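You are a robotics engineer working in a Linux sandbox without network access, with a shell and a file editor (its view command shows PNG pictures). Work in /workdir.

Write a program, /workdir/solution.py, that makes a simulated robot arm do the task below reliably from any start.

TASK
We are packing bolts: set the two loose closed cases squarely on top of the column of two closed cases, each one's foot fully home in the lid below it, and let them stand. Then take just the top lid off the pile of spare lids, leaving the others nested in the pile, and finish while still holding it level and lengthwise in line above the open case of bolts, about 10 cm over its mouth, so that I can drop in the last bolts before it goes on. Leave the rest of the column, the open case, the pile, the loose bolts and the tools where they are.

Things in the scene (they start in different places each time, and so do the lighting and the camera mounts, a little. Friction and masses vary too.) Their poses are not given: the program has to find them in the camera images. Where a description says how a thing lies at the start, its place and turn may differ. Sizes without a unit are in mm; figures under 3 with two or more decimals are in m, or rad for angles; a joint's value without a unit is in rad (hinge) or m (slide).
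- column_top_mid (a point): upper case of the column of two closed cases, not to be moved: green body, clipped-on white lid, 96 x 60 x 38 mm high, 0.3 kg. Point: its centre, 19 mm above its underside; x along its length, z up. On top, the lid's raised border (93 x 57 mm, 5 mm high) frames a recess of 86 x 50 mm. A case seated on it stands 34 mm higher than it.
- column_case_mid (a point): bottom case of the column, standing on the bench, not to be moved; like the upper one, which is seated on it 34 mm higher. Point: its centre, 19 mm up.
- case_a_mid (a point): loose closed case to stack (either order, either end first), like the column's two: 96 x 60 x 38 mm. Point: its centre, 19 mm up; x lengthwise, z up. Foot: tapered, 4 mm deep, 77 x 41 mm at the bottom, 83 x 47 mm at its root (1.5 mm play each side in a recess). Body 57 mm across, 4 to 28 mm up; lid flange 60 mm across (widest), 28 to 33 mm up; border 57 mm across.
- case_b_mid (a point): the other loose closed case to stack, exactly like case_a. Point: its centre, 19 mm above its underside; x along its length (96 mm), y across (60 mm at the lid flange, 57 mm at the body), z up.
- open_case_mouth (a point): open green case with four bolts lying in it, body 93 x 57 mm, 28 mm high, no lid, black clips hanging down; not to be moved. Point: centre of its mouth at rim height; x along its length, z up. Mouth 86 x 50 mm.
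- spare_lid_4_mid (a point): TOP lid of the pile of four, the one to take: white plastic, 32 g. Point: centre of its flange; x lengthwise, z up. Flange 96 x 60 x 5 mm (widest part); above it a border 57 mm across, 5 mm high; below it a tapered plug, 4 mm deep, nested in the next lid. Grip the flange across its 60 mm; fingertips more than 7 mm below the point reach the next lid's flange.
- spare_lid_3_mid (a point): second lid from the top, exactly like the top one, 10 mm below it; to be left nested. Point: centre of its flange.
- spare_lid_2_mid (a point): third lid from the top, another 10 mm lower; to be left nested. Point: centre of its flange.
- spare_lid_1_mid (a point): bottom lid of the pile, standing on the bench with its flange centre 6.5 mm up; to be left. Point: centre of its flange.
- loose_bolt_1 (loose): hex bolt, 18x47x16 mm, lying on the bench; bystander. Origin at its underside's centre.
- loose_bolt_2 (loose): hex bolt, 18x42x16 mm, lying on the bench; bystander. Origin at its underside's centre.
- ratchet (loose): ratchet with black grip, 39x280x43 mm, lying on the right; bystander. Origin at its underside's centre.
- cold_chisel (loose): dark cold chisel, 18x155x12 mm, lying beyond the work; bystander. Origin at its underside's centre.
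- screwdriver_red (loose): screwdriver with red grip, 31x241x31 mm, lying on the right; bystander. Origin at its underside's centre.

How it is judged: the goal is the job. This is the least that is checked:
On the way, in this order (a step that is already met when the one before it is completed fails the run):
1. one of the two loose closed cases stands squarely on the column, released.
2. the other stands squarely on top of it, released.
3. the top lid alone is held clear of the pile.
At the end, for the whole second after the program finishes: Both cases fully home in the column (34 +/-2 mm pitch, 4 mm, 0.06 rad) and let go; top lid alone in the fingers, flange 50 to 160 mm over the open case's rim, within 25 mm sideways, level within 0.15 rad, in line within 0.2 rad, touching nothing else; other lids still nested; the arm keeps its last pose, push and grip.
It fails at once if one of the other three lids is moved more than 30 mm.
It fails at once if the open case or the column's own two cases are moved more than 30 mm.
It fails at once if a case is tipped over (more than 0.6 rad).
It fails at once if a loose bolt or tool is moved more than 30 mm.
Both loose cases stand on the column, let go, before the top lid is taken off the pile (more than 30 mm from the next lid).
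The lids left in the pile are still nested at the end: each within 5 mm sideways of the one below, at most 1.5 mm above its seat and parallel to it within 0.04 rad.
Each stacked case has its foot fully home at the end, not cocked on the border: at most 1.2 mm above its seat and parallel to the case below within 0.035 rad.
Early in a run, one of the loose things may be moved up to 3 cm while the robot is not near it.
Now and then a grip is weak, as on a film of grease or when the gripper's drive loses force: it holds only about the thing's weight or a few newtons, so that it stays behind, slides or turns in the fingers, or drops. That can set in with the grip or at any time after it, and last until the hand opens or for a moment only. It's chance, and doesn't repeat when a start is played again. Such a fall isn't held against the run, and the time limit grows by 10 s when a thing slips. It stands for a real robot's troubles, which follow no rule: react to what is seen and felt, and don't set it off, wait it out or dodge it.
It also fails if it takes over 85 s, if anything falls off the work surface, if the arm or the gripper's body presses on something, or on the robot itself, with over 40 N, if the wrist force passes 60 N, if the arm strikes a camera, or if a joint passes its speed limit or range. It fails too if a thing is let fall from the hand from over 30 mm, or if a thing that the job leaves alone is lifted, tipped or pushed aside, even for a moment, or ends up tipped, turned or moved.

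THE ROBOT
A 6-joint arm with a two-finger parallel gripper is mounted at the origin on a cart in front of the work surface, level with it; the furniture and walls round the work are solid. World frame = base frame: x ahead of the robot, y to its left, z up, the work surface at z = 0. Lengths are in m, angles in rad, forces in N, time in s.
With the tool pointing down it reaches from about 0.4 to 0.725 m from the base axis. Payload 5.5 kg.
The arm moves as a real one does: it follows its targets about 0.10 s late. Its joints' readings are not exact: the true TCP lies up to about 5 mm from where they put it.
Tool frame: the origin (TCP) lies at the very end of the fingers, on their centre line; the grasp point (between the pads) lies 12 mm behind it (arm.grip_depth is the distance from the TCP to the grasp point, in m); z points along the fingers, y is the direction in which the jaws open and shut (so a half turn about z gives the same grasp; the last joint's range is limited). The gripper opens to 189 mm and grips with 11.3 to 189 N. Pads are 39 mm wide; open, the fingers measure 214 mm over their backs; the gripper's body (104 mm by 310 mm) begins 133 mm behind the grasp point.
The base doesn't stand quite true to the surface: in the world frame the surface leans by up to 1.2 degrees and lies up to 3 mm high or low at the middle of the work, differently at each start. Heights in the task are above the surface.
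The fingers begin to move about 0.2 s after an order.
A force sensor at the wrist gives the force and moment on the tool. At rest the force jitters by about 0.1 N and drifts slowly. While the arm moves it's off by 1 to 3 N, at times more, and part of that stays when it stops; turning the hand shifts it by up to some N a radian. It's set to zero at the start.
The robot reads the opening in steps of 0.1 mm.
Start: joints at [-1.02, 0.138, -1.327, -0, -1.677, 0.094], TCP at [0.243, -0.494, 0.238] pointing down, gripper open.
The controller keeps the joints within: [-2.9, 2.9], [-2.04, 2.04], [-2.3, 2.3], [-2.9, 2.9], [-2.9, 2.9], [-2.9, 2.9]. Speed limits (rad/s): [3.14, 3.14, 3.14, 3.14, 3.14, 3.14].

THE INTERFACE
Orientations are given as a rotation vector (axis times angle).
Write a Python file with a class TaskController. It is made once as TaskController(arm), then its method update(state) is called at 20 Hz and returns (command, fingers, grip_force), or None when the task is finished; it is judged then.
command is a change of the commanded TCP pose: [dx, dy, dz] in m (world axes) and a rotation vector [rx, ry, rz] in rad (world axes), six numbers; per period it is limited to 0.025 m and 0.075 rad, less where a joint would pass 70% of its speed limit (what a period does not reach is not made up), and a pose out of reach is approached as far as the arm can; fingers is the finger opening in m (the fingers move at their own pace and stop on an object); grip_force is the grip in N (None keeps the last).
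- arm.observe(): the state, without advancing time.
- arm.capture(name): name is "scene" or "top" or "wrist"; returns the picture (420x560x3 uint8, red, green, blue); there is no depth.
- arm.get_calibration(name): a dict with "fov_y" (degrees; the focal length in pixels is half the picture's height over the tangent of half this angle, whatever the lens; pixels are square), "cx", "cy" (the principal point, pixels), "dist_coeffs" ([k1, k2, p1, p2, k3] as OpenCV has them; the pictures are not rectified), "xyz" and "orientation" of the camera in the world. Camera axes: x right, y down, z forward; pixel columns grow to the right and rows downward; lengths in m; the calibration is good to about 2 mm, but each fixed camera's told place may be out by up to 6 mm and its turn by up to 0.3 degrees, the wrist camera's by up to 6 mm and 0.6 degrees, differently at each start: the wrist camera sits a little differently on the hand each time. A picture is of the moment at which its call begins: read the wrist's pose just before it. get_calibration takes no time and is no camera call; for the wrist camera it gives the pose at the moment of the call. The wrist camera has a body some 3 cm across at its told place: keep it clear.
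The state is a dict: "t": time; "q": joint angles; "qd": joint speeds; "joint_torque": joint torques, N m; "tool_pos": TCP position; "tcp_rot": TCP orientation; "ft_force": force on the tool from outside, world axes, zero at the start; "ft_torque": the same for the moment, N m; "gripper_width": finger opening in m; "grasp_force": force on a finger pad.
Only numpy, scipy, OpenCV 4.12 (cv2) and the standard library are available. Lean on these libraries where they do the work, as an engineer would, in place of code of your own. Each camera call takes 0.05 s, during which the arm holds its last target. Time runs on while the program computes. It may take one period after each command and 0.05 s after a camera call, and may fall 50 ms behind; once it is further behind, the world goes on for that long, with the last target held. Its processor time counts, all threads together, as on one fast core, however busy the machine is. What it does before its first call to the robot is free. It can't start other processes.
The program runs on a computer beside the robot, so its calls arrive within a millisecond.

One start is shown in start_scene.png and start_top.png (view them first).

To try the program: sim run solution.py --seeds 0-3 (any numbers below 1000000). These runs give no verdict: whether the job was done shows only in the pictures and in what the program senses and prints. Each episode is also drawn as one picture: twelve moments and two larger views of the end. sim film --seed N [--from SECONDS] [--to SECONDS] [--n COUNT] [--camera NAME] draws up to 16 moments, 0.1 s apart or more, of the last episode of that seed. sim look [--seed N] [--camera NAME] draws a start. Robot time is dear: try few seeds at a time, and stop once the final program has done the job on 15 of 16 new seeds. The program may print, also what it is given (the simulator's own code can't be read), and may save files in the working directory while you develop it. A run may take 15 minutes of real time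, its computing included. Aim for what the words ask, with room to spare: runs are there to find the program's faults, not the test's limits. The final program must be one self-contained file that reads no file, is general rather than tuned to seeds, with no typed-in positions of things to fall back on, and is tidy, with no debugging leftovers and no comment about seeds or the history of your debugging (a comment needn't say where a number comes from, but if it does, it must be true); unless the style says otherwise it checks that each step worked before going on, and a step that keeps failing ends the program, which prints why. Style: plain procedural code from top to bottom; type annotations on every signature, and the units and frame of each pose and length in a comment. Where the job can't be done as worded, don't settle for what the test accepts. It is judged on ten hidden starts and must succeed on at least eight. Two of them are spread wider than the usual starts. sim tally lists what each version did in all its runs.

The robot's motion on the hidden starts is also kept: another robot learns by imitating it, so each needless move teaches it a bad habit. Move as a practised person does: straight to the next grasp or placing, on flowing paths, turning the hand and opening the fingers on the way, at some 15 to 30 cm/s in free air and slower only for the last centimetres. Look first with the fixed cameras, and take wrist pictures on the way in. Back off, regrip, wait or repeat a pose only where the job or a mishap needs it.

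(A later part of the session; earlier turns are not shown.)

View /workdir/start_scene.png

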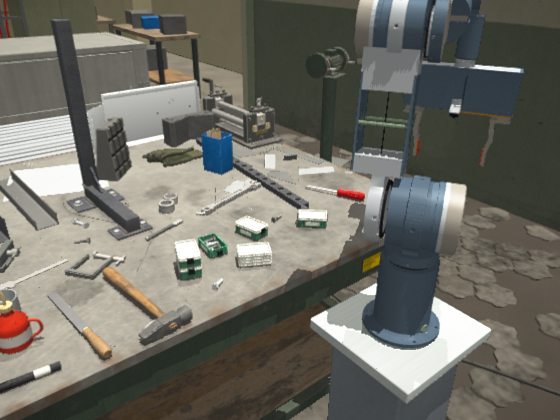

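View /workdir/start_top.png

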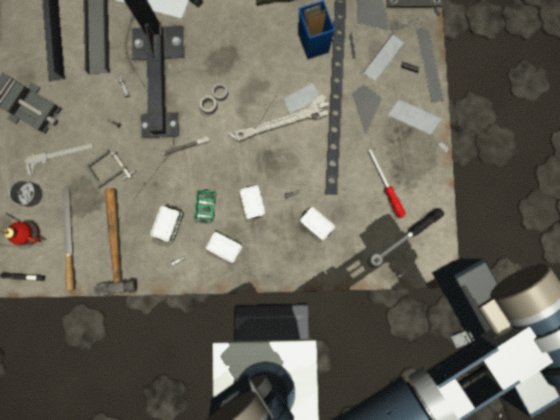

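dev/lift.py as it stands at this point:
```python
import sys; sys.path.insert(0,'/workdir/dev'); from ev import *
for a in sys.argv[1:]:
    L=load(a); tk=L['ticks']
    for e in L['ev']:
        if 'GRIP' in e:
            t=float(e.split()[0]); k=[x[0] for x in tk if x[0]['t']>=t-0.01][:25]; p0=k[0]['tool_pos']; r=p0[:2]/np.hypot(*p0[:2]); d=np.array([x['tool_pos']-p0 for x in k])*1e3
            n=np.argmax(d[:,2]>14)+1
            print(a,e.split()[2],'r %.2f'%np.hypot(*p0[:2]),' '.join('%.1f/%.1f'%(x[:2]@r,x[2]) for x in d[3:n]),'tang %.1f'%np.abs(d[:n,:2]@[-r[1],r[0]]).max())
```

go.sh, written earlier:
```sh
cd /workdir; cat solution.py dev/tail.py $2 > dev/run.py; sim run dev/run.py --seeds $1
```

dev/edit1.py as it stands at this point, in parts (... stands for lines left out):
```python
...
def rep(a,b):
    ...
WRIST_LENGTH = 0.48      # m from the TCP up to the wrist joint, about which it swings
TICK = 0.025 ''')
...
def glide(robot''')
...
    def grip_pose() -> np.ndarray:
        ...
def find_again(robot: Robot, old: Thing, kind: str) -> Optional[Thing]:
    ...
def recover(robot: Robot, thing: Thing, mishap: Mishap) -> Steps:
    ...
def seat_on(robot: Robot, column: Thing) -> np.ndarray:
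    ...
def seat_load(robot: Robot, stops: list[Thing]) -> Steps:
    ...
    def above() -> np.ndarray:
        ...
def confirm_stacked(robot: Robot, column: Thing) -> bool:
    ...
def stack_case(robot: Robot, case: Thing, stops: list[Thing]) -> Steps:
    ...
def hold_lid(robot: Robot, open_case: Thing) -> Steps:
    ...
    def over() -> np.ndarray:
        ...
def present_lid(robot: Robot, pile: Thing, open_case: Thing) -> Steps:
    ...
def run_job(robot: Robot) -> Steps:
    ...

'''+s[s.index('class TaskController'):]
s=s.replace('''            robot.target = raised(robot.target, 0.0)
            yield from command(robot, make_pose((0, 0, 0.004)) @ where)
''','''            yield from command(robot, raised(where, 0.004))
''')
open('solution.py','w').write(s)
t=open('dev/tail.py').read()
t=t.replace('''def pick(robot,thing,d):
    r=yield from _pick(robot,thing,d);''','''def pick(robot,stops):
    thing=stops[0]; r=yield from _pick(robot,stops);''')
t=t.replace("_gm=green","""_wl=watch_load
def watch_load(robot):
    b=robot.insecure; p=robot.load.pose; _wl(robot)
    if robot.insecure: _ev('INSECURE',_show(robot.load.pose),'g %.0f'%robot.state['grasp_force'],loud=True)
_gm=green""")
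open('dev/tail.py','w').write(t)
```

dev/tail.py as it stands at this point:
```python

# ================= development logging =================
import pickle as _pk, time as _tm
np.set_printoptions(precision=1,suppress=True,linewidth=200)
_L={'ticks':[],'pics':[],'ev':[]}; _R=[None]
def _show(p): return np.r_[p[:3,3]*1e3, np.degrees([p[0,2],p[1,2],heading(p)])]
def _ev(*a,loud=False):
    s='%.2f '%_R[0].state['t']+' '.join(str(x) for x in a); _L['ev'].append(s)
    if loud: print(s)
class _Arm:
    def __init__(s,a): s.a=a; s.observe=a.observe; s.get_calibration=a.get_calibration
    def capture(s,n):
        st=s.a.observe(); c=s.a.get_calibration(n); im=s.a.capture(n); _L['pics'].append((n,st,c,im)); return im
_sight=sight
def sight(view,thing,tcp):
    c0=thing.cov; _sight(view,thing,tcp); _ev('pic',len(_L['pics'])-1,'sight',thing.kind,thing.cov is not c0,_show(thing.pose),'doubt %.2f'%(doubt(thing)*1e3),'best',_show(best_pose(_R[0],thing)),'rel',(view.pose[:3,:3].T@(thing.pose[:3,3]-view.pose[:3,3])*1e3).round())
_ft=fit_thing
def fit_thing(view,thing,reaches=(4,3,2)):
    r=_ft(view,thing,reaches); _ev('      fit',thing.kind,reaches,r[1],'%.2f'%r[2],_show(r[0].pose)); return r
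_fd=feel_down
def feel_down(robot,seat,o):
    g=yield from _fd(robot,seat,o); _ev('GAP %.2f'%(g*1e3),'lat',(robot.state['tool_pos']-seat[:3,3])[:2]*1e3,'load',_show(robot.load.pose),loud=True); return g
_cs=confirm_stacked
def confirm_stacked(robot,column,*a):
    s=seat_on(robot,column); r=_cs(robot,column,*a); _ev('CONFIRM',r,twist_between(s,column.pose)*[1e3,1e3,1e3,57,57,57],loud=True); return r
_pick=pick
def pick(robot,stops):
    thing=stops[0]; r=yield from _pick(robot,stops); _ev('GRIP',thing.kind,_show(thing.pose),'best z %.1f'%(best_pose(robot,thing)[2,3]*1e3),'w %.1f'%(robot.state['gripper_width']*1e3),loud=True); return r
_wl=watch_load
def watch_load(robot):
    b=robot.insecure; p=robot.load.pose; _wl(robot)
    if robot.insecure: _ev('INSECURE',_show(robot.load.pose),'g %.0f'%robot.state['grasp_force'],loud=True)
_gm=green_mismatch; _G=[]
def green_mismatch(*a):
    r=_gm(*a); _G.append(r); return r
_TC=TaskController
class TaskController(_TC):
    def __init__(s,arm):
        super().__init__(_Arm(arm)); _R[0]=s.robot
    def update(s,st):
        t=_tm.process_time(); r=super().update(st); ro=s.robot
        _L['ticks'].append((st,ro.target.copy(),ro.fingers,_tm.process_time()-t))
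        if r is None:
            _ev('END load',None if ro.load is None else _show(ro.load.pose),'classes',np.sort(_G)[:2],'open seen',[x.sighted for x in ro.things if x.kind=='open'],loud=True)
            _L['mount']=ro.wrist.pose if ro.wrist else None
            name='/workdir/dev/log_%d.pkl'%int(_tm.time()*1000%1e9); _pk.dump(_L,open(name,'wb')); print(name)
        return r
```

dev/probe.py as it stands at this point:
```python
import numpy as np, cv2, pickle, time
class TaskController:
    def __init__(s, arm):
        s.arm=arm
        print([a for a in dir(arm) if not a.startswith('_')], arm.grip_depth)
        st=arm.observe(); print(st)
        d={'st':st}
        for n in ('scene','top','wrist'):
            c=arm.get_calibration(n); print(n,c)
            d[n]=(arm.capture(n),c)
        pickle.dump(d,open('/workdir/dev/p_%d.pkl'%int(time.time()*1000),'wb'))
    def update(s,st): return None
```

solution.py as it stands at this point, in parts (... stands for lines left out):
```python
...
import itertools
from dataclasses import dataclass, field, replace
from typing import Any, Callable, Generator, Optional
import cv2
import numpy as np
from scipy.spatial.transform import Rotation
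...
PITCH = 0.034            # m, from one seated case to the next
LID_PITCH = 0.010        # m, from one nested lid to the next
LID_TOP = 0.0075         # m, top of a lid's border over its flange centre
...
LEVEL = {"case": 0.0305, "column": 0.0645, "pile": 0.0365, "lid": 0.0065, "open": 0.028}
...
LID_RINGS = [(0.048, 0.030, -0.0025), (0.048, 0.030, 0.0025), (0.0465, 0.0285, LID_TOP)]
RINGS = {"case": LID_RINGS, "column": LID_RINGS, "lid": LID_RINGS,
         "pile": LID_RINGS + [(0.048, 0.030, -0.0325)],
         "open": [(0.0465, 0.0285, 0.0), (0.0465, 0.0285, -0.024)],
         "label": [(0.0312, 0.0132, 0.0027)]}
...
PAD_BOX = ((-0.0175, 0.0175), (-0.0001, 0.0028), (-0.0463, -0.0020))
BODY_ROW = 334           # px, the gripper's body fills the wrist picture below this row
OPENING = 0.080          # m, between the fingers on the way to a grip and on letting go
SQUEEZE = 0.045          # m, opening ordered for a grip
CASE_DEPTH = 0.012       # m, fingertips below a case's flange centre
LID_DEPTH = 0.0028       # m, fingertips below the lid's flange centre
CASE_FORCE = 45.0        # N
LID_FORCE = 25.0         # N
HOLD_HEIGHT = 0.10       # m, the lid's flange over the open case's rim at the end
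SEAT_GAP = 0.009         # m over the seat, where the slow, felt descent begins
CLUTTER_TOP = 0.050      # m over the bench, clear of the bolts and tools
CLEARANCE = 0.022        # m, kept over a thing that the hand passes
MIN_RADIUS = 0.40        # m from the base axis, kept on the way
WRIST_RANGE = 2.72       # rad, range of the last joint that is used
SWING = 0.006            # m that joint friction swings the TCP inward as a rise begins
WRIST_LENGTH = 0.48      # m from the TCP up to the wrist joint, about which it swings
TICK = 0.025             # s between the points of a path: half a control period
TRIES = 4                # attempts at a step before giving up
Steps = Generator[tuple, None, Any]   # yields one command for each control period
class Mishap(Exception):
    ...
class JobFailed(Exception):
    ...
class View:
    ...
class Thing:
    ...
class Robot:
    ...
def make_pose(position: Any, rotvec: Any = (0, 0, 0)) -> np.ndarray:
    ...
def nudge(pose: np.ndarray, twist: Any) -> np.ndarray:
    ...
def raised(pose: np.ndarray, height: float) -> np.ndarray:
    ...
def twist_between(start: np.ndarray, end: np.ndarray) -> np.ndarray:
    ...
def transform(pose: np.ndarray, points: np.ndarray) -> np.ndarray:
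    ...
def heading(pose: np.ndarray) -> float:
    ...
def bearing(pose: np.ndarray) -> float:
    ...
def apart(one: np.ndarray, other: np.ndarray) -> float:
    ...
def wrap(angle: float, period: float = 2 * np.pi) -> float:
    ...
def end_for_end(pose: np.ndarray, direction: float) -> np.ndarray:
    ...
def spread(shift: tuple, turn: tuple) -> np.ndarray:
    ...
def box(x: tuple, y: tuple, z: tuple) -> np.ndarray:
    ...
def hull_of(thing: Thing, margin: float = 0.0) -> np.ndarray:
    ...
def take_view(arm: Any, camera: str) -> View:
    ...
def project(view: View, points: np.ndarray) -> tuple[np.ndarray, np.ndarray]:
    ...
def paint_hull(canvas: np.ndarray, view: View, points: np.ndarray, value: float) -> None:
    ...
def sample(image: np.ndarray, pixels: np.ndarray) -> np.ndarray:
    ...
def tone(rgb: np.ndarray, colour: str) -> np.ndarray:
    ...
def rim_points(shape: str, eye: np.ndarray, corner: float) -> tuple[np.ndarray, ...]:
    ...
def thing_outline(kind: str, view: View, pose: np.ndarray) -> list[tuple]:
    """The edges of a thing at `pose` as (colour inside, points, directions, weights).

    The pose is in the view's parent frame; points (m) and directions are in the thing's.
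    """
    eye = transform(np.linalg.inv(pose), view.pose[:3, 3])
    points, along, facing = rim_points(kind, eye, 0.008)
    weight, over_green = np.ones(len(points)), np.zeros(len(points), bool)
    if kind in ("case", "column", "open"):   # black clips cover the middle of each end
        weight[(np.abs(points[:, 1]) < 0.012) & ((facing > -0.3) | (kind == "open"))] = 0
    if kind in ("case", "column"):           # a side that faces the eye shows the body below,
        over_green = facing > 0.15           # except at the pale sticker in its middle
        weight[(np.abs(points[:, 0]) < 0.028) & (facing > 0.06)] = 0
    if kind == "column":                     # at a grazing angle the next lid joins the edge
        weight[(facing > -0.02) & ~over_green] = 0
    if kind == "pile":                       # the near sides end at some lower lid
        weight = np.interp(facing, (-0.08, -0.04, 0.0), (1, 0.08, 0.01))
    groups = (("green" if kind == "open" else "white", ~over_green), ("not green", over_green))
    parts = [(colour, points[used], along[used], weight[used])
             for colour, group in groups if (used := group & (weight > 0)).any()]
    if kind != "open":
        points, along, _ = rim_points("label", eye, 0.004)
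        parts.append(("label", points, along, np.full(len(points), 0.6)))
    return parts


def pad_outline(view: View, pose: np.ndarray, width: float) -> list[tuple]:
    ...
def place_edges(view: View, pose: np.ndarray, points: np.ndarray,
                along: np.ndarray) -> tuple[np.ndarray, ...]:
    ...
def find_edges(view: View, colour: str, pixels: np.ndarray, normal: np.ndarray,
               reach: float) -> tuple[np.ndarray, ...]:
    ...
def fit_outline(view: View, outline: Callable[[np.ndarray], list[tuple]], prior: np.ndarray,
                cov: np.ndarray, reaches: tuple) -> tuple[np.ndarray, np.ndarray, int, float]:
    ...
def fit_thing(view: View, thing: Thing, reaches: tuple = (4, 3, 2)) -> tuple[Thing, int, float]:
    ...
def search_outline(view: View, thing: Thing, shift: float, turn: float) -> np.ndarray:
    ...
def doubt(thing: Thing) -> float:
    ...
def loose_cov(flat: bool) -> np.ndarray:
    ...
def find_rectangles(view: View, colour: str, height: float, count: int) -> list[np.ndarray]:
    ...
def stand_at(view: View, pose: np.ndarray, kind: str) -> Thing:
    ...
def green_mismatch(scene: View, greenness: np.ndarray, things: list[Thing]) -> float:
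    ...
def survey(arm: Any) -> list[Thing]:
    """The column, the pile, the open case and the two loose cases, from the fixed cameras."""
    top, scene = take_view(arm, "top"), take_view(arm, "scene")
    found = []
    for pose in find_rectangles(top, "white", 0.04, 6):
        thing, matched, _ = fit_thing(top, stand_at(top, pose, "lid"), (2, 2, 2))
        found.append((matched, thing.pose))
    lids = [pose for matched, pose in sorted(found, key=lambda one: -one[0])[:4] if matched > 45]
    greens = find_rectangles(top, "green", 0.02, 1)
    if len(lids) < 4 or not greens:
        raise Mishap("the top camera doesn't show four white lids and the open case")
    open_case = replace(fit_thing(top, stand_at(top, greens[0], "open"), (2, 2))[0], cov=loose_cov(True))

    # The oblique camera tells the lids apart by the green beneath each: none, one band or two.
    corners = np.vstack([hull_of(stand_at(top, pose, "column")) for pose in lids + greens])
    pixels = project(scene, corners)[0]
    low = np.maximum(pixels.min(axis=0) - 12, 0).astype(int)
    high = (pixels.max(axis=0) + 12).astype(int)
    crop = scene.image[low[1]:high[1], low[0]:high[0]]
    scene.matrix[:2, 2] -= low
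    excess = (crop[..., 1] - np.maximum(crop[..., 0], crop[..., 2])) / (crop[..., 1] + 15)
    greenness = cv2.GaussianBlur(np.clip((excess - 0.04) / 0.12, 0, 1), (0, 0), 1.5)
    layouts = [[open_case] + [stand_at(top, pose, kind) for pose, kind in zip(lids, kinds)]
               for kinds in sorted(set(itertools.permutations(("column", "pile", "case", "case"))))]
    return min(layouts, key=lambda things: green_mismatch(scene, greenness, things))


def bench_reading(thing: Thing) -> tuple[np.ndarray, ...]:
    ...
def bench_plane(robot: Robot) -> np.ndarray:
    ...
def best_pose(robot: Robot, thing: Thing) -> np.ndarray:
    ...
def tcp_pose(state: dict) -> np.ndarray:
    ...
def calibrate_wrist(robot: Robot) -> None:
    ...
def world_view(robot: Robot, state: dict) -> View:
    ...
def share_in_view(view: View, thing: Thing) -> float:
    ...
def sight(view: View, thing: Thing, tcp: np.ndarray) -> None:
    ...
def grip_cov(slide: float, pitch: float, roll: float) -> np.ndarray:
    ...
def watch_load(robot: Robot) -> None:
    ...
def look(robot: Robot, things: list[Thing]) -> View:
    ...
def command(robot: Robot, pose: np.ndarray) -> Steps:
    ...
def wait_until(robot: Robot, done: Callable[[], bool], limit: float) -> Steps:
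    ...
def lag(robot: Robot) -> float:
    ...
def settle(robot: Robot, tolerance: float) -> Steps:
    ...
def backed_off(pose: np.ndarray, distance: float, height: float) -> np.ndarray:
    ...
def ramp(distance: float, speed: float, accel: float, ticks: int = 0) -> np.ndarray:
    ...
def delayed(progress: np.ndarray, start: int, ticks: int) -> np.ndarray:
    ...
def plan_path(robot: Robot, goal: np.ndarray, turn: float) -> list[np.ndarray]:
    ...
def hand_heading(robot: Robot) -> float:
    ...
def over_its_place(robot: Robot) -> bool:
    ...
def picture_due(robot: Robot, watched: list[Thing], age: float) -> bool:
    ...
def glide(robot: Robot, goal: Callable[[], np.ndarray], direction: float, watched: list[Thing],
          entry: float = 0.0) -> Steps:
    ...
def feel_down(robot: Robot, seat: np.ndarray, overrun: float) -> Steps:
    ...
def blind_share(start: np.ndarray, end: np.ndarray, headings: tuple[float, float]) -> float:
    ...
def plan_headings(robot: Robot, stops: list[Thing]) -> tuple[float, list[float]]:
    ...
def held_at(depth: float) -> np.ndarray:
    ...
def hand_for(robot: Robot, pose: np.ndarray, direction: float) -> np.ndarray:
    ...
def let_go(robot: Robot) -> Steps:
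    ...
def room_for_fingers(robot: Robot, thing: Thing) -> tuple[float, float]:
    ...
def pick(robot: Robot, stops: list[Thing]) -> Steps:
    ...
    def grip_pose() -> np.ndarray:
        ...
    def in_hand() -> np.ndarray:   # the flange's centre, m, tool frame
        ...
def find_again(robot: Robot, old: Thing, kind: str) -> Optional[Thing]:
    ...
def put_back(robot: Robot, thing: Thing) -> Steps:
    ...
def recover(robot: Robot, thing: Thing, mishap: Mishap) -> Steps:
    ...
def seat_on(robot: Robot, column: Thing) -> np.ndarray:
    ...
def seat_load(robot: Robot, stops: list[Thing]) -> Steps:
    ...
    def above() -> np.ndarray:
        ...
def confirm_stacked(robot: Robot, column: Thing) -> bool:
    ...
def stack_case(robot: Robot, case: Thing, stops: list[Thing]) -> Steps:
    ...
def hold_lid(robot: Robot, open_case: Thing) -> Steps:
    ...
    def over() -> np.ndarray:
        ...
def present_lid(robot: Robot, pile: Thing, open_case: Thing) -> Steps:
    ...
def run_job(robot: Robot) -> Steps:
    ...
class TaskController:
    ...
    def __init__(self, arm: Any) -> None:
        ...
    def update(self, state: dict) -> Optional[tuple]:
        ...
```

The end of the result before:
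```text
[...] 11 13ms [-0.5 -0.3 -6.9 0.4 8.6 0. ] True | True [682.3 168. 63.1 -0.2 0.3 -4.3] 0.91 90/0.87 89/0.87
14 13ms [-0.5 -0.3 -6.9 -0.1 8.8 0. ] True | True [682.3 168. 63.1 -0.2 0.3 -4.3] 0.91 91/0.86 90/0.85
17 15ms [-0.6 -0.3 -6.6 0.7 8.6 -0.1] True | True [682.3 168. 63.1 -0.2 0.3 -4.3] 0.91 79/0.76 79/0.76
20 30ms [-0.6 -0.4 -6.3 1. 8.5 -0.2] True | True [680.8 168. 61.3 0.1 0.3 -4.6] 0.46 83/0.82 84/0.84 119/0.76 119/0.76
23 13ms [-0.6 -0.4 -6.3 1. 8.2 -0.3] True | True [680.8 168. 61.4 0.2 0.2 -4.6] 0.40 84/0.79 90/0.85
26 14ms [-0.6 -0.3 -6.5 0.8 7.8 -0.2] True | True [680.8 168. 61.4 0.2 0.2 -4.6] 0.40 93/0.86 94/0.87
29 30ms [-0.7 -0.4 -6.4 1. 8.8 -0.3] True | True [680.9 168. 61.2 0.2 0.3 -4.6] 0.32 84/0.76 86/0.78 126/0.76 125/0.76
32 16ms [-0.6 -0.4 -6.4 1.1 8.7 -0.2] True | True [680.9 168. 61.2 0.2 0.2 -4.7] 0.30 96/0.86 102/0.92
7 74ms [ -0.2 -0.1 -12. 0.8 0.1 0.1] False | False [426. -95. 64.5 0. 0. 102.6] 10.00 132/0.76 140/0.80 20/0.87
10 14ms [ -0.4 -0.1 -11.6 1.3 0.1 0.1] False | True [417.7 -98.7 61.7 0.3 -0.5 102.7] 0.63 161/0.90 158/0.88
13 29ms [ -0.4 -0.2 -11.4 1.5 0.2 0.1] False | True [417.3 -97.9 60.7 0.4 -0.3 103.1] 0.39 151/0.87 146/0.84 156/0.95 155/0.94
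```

```bash
cd /workdir; python3 - <<'E'
t=open('dev/tail.py').read()
t=t.replace("_ev('GAP %.2f'%(g*1e3),","_ev('GAP %.2f'%(g*1e3),'F',robot.state['ft_force']-_L['ticks'][-8][0]['ft_force'],")
t=t.replace("    if robot.insecure: _ev('INSECURE'","    if robot.insecure and (not b or np.abs(twist_between(p,robot.load.pose)*[1,1,1,.05,.05,.05]).max()>.001): _ev('INSECURE'")
t=t.replace("    if robot.insecure and (not b","    if not robot.load.sighted: _ev('load unseen',loud=True)\n    if robot.insecure and (not b")
open('dev/tail.py','w').write(t)
E
bash dev/go.sh 1,3,4,5,6,7 | grep -v drawn; python3 dev/lift.py -1 -2 -3 -4 -5 -6 | grep pile; sim tally | tail -2
```

```text
seed 1: ran (18.95 s, 0.15 s of it while the program computed)
  peaks (forces smoothed over 0.04 s; joint_speed as a share of its limit): {'wrist_N': 11.2, 'joint_speed': 0.46}
  printed:
    4.40 GRIP case [407.9 242.1  28.5   0.4   0.   76. ] best z 28.5 w 59.6
    5.95 INSECURE [ 0.3 -0.1 -8.6  0.2 -3.   0. ] g 45
    7.25 GAP 2.61 F [-2.5  1.6 14.1] lat [ 0.3 -0. ] load [-0.  -0.2 -7.3  0.8 -2.7  0. ]
    7.70 CONFIRM True [0.9 0.2 1.7 0.2 1.  0.1]
    10.40 GRIP case [564.8 153.9  25.5   0.7  -0.3 109. ] best z 25.8 w 59.6
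    13.15 GAP 0.08 F [-1.3  0.  10.4] lat [ 0.1 -0.1] load [  0.8  -0.2 -10.7   0.6  -0.1   0.1]
    13.55 CONFIRM True [-0.  -0.5  1.2 -0.3 -0.1 -0.1]
    16.20 GRIP pile [681.6 -29.3  30.2   0.6  -0.  145.5] best z 30.7 w 59.7
    17.6 s: both cases are stacked and the lid is held over the open case
    17.65 END load [-1.6 -0.1 -0.1  0.1 -0.1  0.1] classes [203.  322.4] open seen [True]
    /workdir/dev/log_224874280.pkl
seed 3: ran (20.83 s, 0.13 s of it while the program computed)
  peaks (forces smoothed over 0.04 s; joint_speed as a share of its limit): {'wrist_N': 8.05, 'joint_speed': 0.47}
  printed:
    4.13 GRIP case [553.   43.1  32.3   0.    0.3  71. ] best z 32.3 w 59.7
    7.58 GAP -6.00 F [ 0.  -0.3 -0. ] lat [ 0.  -0.2] load [-1.6 -0.1 -9.8 -0.5 -0.2  0. ]
    7.6 s: the case stopped -5.1 mm over its seat
    11.18 GAP -6.00 F [0.3 0.3 0.2] lat [ 0.  -0.2] load [-2.  -0.1 -9.5 -0.8 -0.3 -0.1]
    11.2 s: the case stopped -5.1 mm over its seat
    14.83 GAP -6.00 F [-0.9 -0.3 -0.2] lat [ 0.  -0.2] load [-2.2 -0.1 -9.4 -1.  -0.5 -0.1]
    14.8 s: the case stopped -5.2 mm over its seat
    18.38 GAP -6.00 F [ 0.3 -0.3  0.2] lat [ 0.  -0.2] load [-2.3 -0.1 -9.3 -1.1 -0.6 -0.1]
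    18.4 s: the case stopped -5.0 mm over its seat
    19.5 s: stopped: the case doesn't go home in the column
    19.53 END load [-2.3 -0.2 -9.3 -1.2 -0.6 -0.1] classes [218.6 247.3] open seen [False]
    /workdir/dev/log_224877479.pkl
seed 4: ran (9.09 s, 2.04 s of it while the program computed)
  peaks (forces smoothed over 0.04 s; joint_speed as a share of its limit): {'wrist_N': 8.55, 'joint_speed': 0.28}
  printed:
    3.4 s: the fingers didn't close firmly on the case's flange
    7.1 s: stopped: the case can't be found standing upright anywhere near
    7.14 END load None classes [531.4 532.4] open seen [False]
    /workdir/dev/log_224850812.pkl
seed 5: stopped at 18.72 s: the force at the wrist passed 60 N (18.72 s, 0.89 s of it while the program computed)
  peaks (forces smoothed over 0.04 s; joint_speed as a share of its limit): {'wrist_N': 73.12, 'joint_speed': 0.55}
  printed:
    2.75 GRIP case [ 424.2 -246.6   23.2    0.5    0.   160.1] best z 23.2 w 59.6
    6.10 GAP 1.45 F [-0.6 -0.2  8. ] lat [ 0.3 -0.2] load [  1.2  -0.2 -12.5   0.9  -0.   -0.1]
    6.50 CONFIRM True [ 0.4 -0.1  0.8 -1.2  0.4  0.2]
    9.05 GRIP case [505.6   7.   27.3   0.3  -0.2 113. ] best z 27.2 w 59.6
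    10.00 INSECURE [ 0.7 -0.1 -9.5  0.6 -0.4  0. ] g 25
    10.25 INSECURE [ 0.5 -0.1 -8.1  0.9 -1.7 -0. ] g 45
    11.60 GAP 0.85 F [-1.4 -2.   8.7] lat [ 0.2 -0.2] load [ 0.1 -0.2 -6.9  1.7 -1.3 -0.1]
    12.05 CONFIRM True [-0.6 -0.5 -1.5 -1.2  1.1 -0.3]
    14.9 s: the wrist camera doesn't find the pile
seed 6: stopped at 28.67 s: the force at the wrist passed 60 N (28.67 s, 1.0 s of it while the program computed)
  peaks (forces smoothed over 0.04 s; joint_speed as a share of its limit): {'wrist_N': 62.67, 'joint_speed': 0.41}
  printed:
    5.41 GRIP case [500.5 -64.8  29.5   0.7  -0.2 143.9] best z 29.5 w 59.6
    8.06 GAP 1.41 F [-0.8 -0.3  5.7] lat [ 0.3 -0.1] load [ -0.5  -0.1 -12.1   0.6   0.1  -0.2]
    8.46 CONFIRM True [ 0.2  0.   1.2  0.6 -1.  -0. ]
    10.86 GRIP case [688.7  62.8  26.9   0.6   0.  150.7] best z 27.0 w 59.6
    13.36 GAP 0.36 F [-1.8  0.8 10.4] lat [0.4 0. ] load [  0.1  -0.1 -10.9   0.6  -0.2  -0.1]
    13.76 CONFIRM True [ 0.3  0.1  0.4  0.9 -0.6  0.1]
    19.8 s: the wrist camera doesn't find the pile
    24.0 s: the fingers didn't close firmly on the lid's flange
seed 7: ran (20.47 s, 0.17 s of it while the program computed)
  peaks (forces smoothed over 0.04 s; joint_speed as a share of its limit): {'wrist_N': 12.64, 'joint_speed': 0.54}
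  printed:
    3.17 GRIP case [ 508.8 -176.2   26.7    0.    -0.4  144. ] best z 26.6 w 59.6
    6.72 GAP -0.44 F [0.3 1.  8.8] lat [ 0.5 -0.1] load [  0.2  -0.2 -12.1   0.5  -0.3  -0.2]
    7.12 CONFIRM True [ 0.1  0.1 -0.2 -0.1 -1.1  0.1]
    10.47 GRIP case [593.3 139.9  31.8  -0.1  -0.5  52.4] best z 31.7 w 59.6
    14.03 GAP -0.72 F [-1.1  3.3 15.5] lat [ 0.1 -0.2] load [ -0.1  -0.2 -11.4   0.5  -0.2  -0.1]
    14.43 CONFIRM True [ 0.4  0.1  0.3  0.1 -0.4 -0.1]
    17.07 GRIP pile [561.8 -50.2  34.3  -0.2  -0.7  81.3] best z 34.4 w 59.7
    19.2 s: both cases are stacked and the lid is held over the open case
    19.18 END load [-0.5 -0.2 -1.6 -0.2 -0.2  0. ] classes [233.2 276.5] open seen [True]
    /workdir/dev/log_224928501.pkl
6 run
-1 pile r 0.56 0.0/0.0 0.1/0.1 -0.3/0.8 -0.5/5.1 -0.0/13.1 -0.6/23.0 tang 3.3
-3 pile r 0.68 -0.0/-0.0 0.0/0.0 -0.3/0.5 -0.9/4.7 -2.2/13.1 -5.6/23.5 tang 2.6
-5 pile r 0.48  tang 0.0
-5 pile r 0.48 0.0/0.0 -0.1/0.0 -1.4/1.3 -1.7/6.4 -1.1/14.8 tang 0.6
-6 pile r 0.56 0.0/0.0 -1.4/0.4 -1.3/4.8 1.0/13.7 4.4/25.2 tang 2.2
version 5, dev/run.py: 6 runs, on seeds 1,3-7; peak wrist force 73 N, highest fall 0 mm, largest shift of a thing to be left alone 210 mm
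The program as it stands hasn't run.
```

```bash
cd /workdir; sed -i 's/print(\[a for.*/pass/; s/; print(st)//; s/; print(n,c)//' dev/probe.py; mkdir -p dev/old; mv dev/p_* dev/old/; for s in $(seq 0 27); do sim run dev/probe.py --seeds $s >/dev/null; mv dev/p_1*.pkl dev/s_$(printf %02d $s).pkl; done
cat > dev/sv.py <<'E'
import sys; sys.path.insert(0,'.')
import solution as S, pickle,glob,time,numpy as np,cv2
np.set_printoptions(precision=0,suppress=True,linewidth=200)
class A:
    def __init__(s,d): s.d=d
    def get_calibration(s,n): return s.d[n][1]
    def capture(s,n): return s.d[n][0]
    def observe(s): return s.d['st']
gm=S.green_mismatch; G=[]
def g2(*a): r=gm(*a); G.append(r); return r
S.green_mismatch=g2
ft=S.fit_thing; F=[]
def f2(*a): r=ft(*a); F.append(r[1]); return r
S.fit_thing=f2; ims=[]; ims2=[]
for f in sorted(glob.glob('dev/s_*')):
    a=A(pickle.load(open(f,'rb'))); G.clear(); F.clear(); t=time.time()
    try: th=S.survey(a)
    except S.Mishap as e: th=[]; print(e)
    r=S.Robot(a,a.observe(),S.tcp_pose(a.observe())); S.calibrate_wrist(r)
    print(f[6:8],'%.2f'%(time.time()-t),F,np.sort(G)[:2],r.wrist.pose[:3,3]*1e3,'r',np.array([np.hypot(*x.pose[:2,3]) for x in th])*1e3)
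    for cam,out,sl in(('top',ims,np.s_[130:300,130:430]),('scene',ims2,np.s_[160:330,130:430])):
        v=S.take_view(a,cam); im=v.image[...,::-1].astype('uint8').copy()
        for x in th:
            u=S.project(v,x.pose[None,:3,3])[0][0].astype(int); cv2.putText(im,{'case':'c','column':'T','pile':'P','open':'o'}[x.kind],(u[0]-4,u[1]+4),0,.45,(0,0,255),1)
        im=im[sl].copy(); cv2.putText(im,f[6:8],(2,14),0,.5,(0,255,255),1); out.append(im)
g=lambda I:np.vstack([np.hstack(I[i:i+6]) for i in range(0,len(I),6)])
while len(ims)%6: ims.append(ims[0]*0); ims2.append(ims[0]*0)
cv2.imwrite('dev/m.png',np.vstack([g(ims),g(ims2)]))
E
python3 dev/sv.py
```

View /workdir/dev/m.png

```text
00 0.24 [122, 112, 124, 43, 40, 124, 92] [126. 235.] [  93.   20. -242.] r [483. 551. 669. 653. 653.]
01 0.22 [22, 119, 124, 124, 124, 45, 92] [203. 319.] [  92.   25. -243.] r [539. 681. 600. 477. 547.]
02 0.23 [136, 138, 156, 22, 96, 43, 92] [240. 338.] [  94.   20. -245.] r [670. 687. 436. 641. 488.]
the top camera doesn't show four white lids and the open case
03 0.19 [40, 124, 118, 35, 124, 40] [] [  90.   21. -241.] r []
04 0.24 [42, 47, 120, 62, 40, 62, 92] [533. 542.] [  89.   22. -248.] r [574. 469. 705. 569. 627.]
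05 0.23 [128, 124, 44, 54, 124, 55, 92] [553. 678.] [  86.   20. -246.] r [651. 492. 488. 569. 570.]
06 0.23 [41, 40, 124, 92, 118, 124, 92] [ 75. 169.] [  90.   20. -239.] r [702. 694. 507. 576. 701.]
07 0.23 [124, 124, 38, 41, 124, 53, 92] [540. 573.] [  90.   23. -243.] r [574. 663. 543. 569. 629.]
08 0.23 [124, 124, 124, 124, 42, 42, 92] [186. 269.] [  92.   23. -242.] r [585. 444. 504. 550. 499.]
09 0.22 [115, 124, 62, 124, 124, 40, 92] [306. 410.] [  90.   18. -242.] r [683. 720. 587. 525. 451.]
10 0.23 [144, 26, 166, 40, 177, 57, 92] [504. 523.] [  93.   25. -247.] r [559. 597. 461. 562. 574.]
11 0.22 [124, 114, 124, 124, 42, 44, 92] [159. 316.] [  95.   19. -246.] r [656. 523. 438. 590. 493.]
the top camera doesn't show four white lids and the open case
12 0.20 [44, 40, 38, 58, 118, 44] [] [  88.   22. -240.] r []
13 0.22 [190, 168, 188, 43, 177, 37, 92] [ 99. 184.] [  90.   18. -241.] r [705. 432. 548. 667. 493.]
14 0.24 [64, 120, 118, 41, 56, 124, 92] [440. 538.] [  93.   20. -243.] r [638. 517. 680. 646. 630.]
the top camera doesn't show four white lids and the open case
15 0.20 [43, 43, 52, 58, 40, 38] [] [  89.   26. -240.] r []
16 0.23 [62, 40, 40, 111, 124, 58, 92] [ 951. 1041.] [  93.   22. -241.] r [545. 702. 597. 724. 562.]
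17 0.22 [128, 131, 22, 124, 124, 41, 92] [337. 386.] [  87.   21. -240.] r [515. 653. 666. 521. 521.]
18 0.22 [154, 164, 129, 125, 51, 43, 89] [108. 249.] [  93.   20. -240.] r [616. 544. 560. 688. 723.]
19 0.22 [174, 174, 190, 178, 43, 55, 92] [149. 272.] [  92.   23. -244.] r [621. 541. 472. 697. 525.]
20 0.23 [123, 121, 50, 62, 73, 42, 92] [756. 761.] [  90.   21. -242.] r [445. 557. 659. 486. 708.]
21 0.22 [136, 123, 112, 62, 37, 46, 91] [118. 143.] [  89.   21. -242.] r [547. 479. 708. 631. 704.]
22 0.24 [106, 124, 52, 40, 124, 68, 92] [206. 248.] [  93.   21. -246.] r [705. 600. 489. 453. 709.]
23 0.23 [118, 135, 124, 127, 43, 45, 92] [102. 238.] [  91.   20. -239.] r [656. 507. 531. 684. 547.]
the top camera doesn't show four white lids and the open case
24 0.21 [52, 62, 40, 44, 117, 33] [] [  86.   25. -245.] r []
25 0.22 [128, 124, 124, 125, 48, 40, 92] [157. 294.] [  93.   25. -243.] r [552. 501. 439. 684. 600.]
26 0.22 [56, 55, 124, 42, 98, 124, 92] [ 80. 176.] [  95.   22. -242.] r [569. 660. 463. 509. 716.]
27 0.23 [124, 124, 118, 124, 40, 45, 92] [149. 253.] [  90.   19. -246.] r [672. 465. 610. 537. 681.]
```

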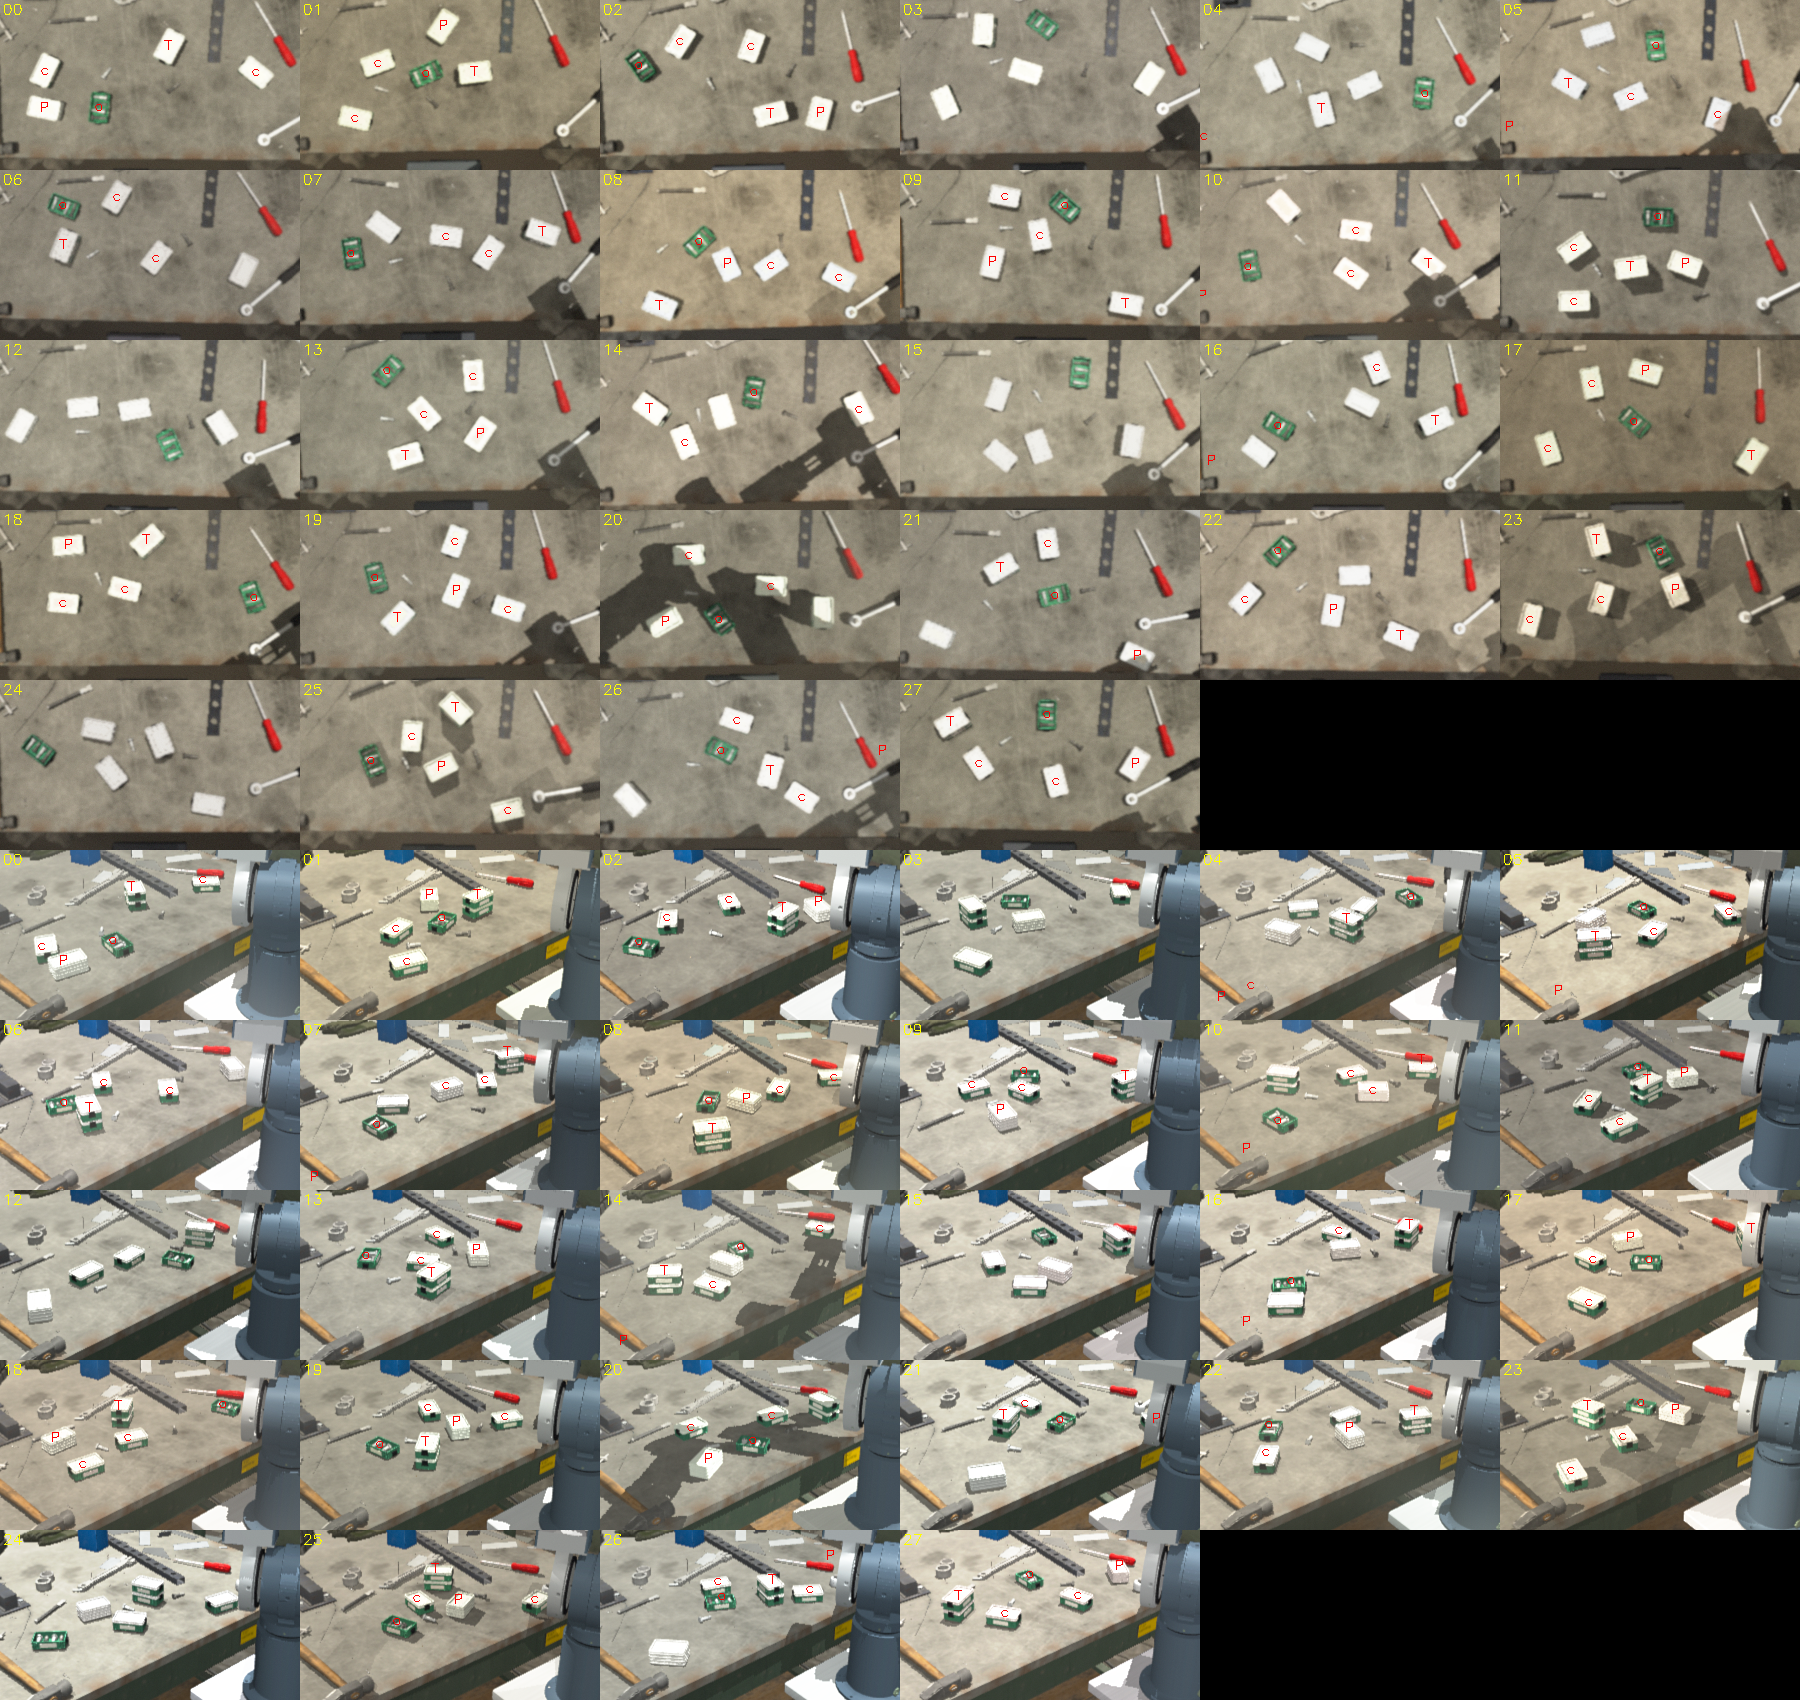

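```bash
cd /workdir; python3 - <<'E'
s=open('solution.py').read()
def rep(a,b):
    global s
    assert s.count(a)==1,a
    s=s.replace(a,b)
rep('''    if kind != "open":
        points, along, _''','''    if kind != "open" and np.linalg.norm(eye) < 0.6:   # m; further off a label is a blur
        points, along, _''')
rep('''    for pose in find_rectangles(top, "white", 0.04, 6):
        thing, matched, _ = fit_thing(top, stand_at(top, pose, "lid"), (2, 2, 2))
''','''    for pose in find_rectangles(top, "white", 0.05, 9):
        rough = Thing("lid", pose, spread((0.01, 0.01, 0.004), (0.001, 0.001, 0.2)), 0.05)
        thing, matched, _ = fit_thing(top, rough, (4, 3, 2, 2))
''')
open('solution.py','w').write(s)
E
python3 dev/sv.py
```

```text
00 0.24 [124, 122, 122, 40, 123, 40, 38, 58, 40, 92] [126. 235.] [  93.   20. -242.] r [483. 653. 669. 653. 551.]
01 0.24 [122, 124, 114, 115, 66, 43, 55, 45, 38, 92] [205. 320.] [  92.   25. -243.] r [539. 681. 548. 477. 600.]
02 0.24 [124, 120, 124, 114, 43, 40, 63, 85, 40, 92] [237. 338.] [  94.   20. -245.] r [670. 641. 687. 436. 488.]
03 0.24 [124, 123, 40, 35, 123, 43, 38, 56, 38, 92] [299. 340.] [  90.   21. -241.] r [706. 704. 547. 556. 564.]
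04 0.25 [41, 40, 124, 40, 57, 62, 38, 124, 124, 92] [132. 183.] [  89.   22. -248.] r [574. 469. 663. 544. 704.]
05 0.24 [123, 124, 124, 44, 53, 69, 54, 124, 38, 92] [191. 306.] [  86.   20. -246.] r [651. 489. 569. 696. 492.]
06 0.23 [40, 40, 124, 87, 117, 124, 55, 38, 37, 92] [ 76. 171.] [  90.   20. -239.] r [702. 576. 507. 695. 703.]
07 0.23 [124, 124, 38, 43, 49, 124, 124, 40, 58, 92] [232. 275.] [  90.   23. -243.] r [574. 663. 543. 616. 569.]
08 0.24 [124, 124, 124, 124, 42, 47, 40, 57, 62, 92] [186. 268.] [  92.   23. -242.] r [585. 444. 504. 550. 499.]
09 0.24 [124, 121, 62, 123, 124, 40, 40, 38, 53, 92] [307. 408.] [  90.   18. -242.] r [683. 451. 525. 587. 720.]
10 0.24 [119, 124, 118, 40, 124, 39, 57, 44, 38, 92] [244. 325.] [  93.   25. -247.] r [559. 461. 686. 565. 597.]
11 0.23 [124, 124, 124, 104, 40, 42, 36, 38, 62, 92] [162. 317.] [  95.   19. -246.] r [656. 523. 493. 438. 589.]
12 0.24 [40, 40, 38, 124, 56, 42, 121, 124, 38, 92] [1017. 1124.] [  88.   22. -240.] r [470. 577. 596. 567. 572.]
13 0.23 [124, 124, 124, 121, 40, 37, 38, 57, 40, 92] [101. 184.] [  90.   18. -241.] r [705. 432. 494. 548. 667.]
14 0.24 [124, 61, 122, 40, 53, 124, 38, 38, 124, 92] [197. 294.] [  93.   20. -243.] r [638. 680. 516. 579. 646.]
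the top camera doesn't show four white lids and the open case
15 0.21 [41, 40, 58, 40, 38, 124, 38, 37, 74] [] [  89.   26. -240.] r []
16 0.24 [62, 40, 40, 124, 124, 57, 124, 38, 124, 92] [312. 403.] [  93.   22. -241.] r [545. 598. 702. 585. 498.]
17 0.24 [124, 116, 124, 121, 40, 65, 40, 59, 49, 92] [340. 385.] [  87.   21. -240.] r [515. 666. 521. 521. 653.]
18 0.24 [119, 118, 124, 112, 51, 42, 40, 56, 67, 89] [108. 249.] [  93.   20. -240.] r [616. 688. 560. 544. 723.]
19 0.23 [124, 124, 124, 124, 40, 37, 57, 40, 37, 92] [149. 271.] [  92.   23. -244.] r [621. 697. 525. 541. 472.]
20 0.24 [116, 113, 49, 113, 62, 38, 45, 106, 66, 92] [440. 588.] [  90.   21. -242.] r [445. 557. 659. 486. 535.]
21 0.24 [124, 119, 124, 62, 40, 37, 38, 38, 36, 91] [116. 142.] [  89.   21. -242.] r [547. 479. 631. 708. 706.]
22 0.24 [118, 124, 40, 51, 124, 39, 124, 60, 62, 92] [159. 246.] [  93.   21. -246.] r [705. 600. 489. 601. 453.]
23 0.24 [124, 124, 118, 114, 44, 66, 42, 40, 31, 92] [ 97. 235.] [  91.   20. -239.] r [656. 546. 685. 507. 530.]
24 0.26 [62, 40, 40, 54, 124, 38, 38, 55, 118, 92] [1433. 1512.] [  86.   25. -245.] r [645. 577. 430. 698. 570.]
25 0.24 [124, 124, 124, 116, 40, 40, 38, 43, 38, 92] [158. 294.] [  93.   25. -243.] r [552. 684. 501. 600. 439.]
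26 0.24 [56, 40, 124, 42, 119, 119, 37, 122, 38, 92] [670. 804.] [  95.   22. -242.] r [569. 661. 531. 463. 508.]
27 0.24 [124, 124, 124, 124, 40, 40, 51, 66, 38, 92] [149. 254.] [  90.   19. -246.] r [672. 465. 609. 681. 537.]
```

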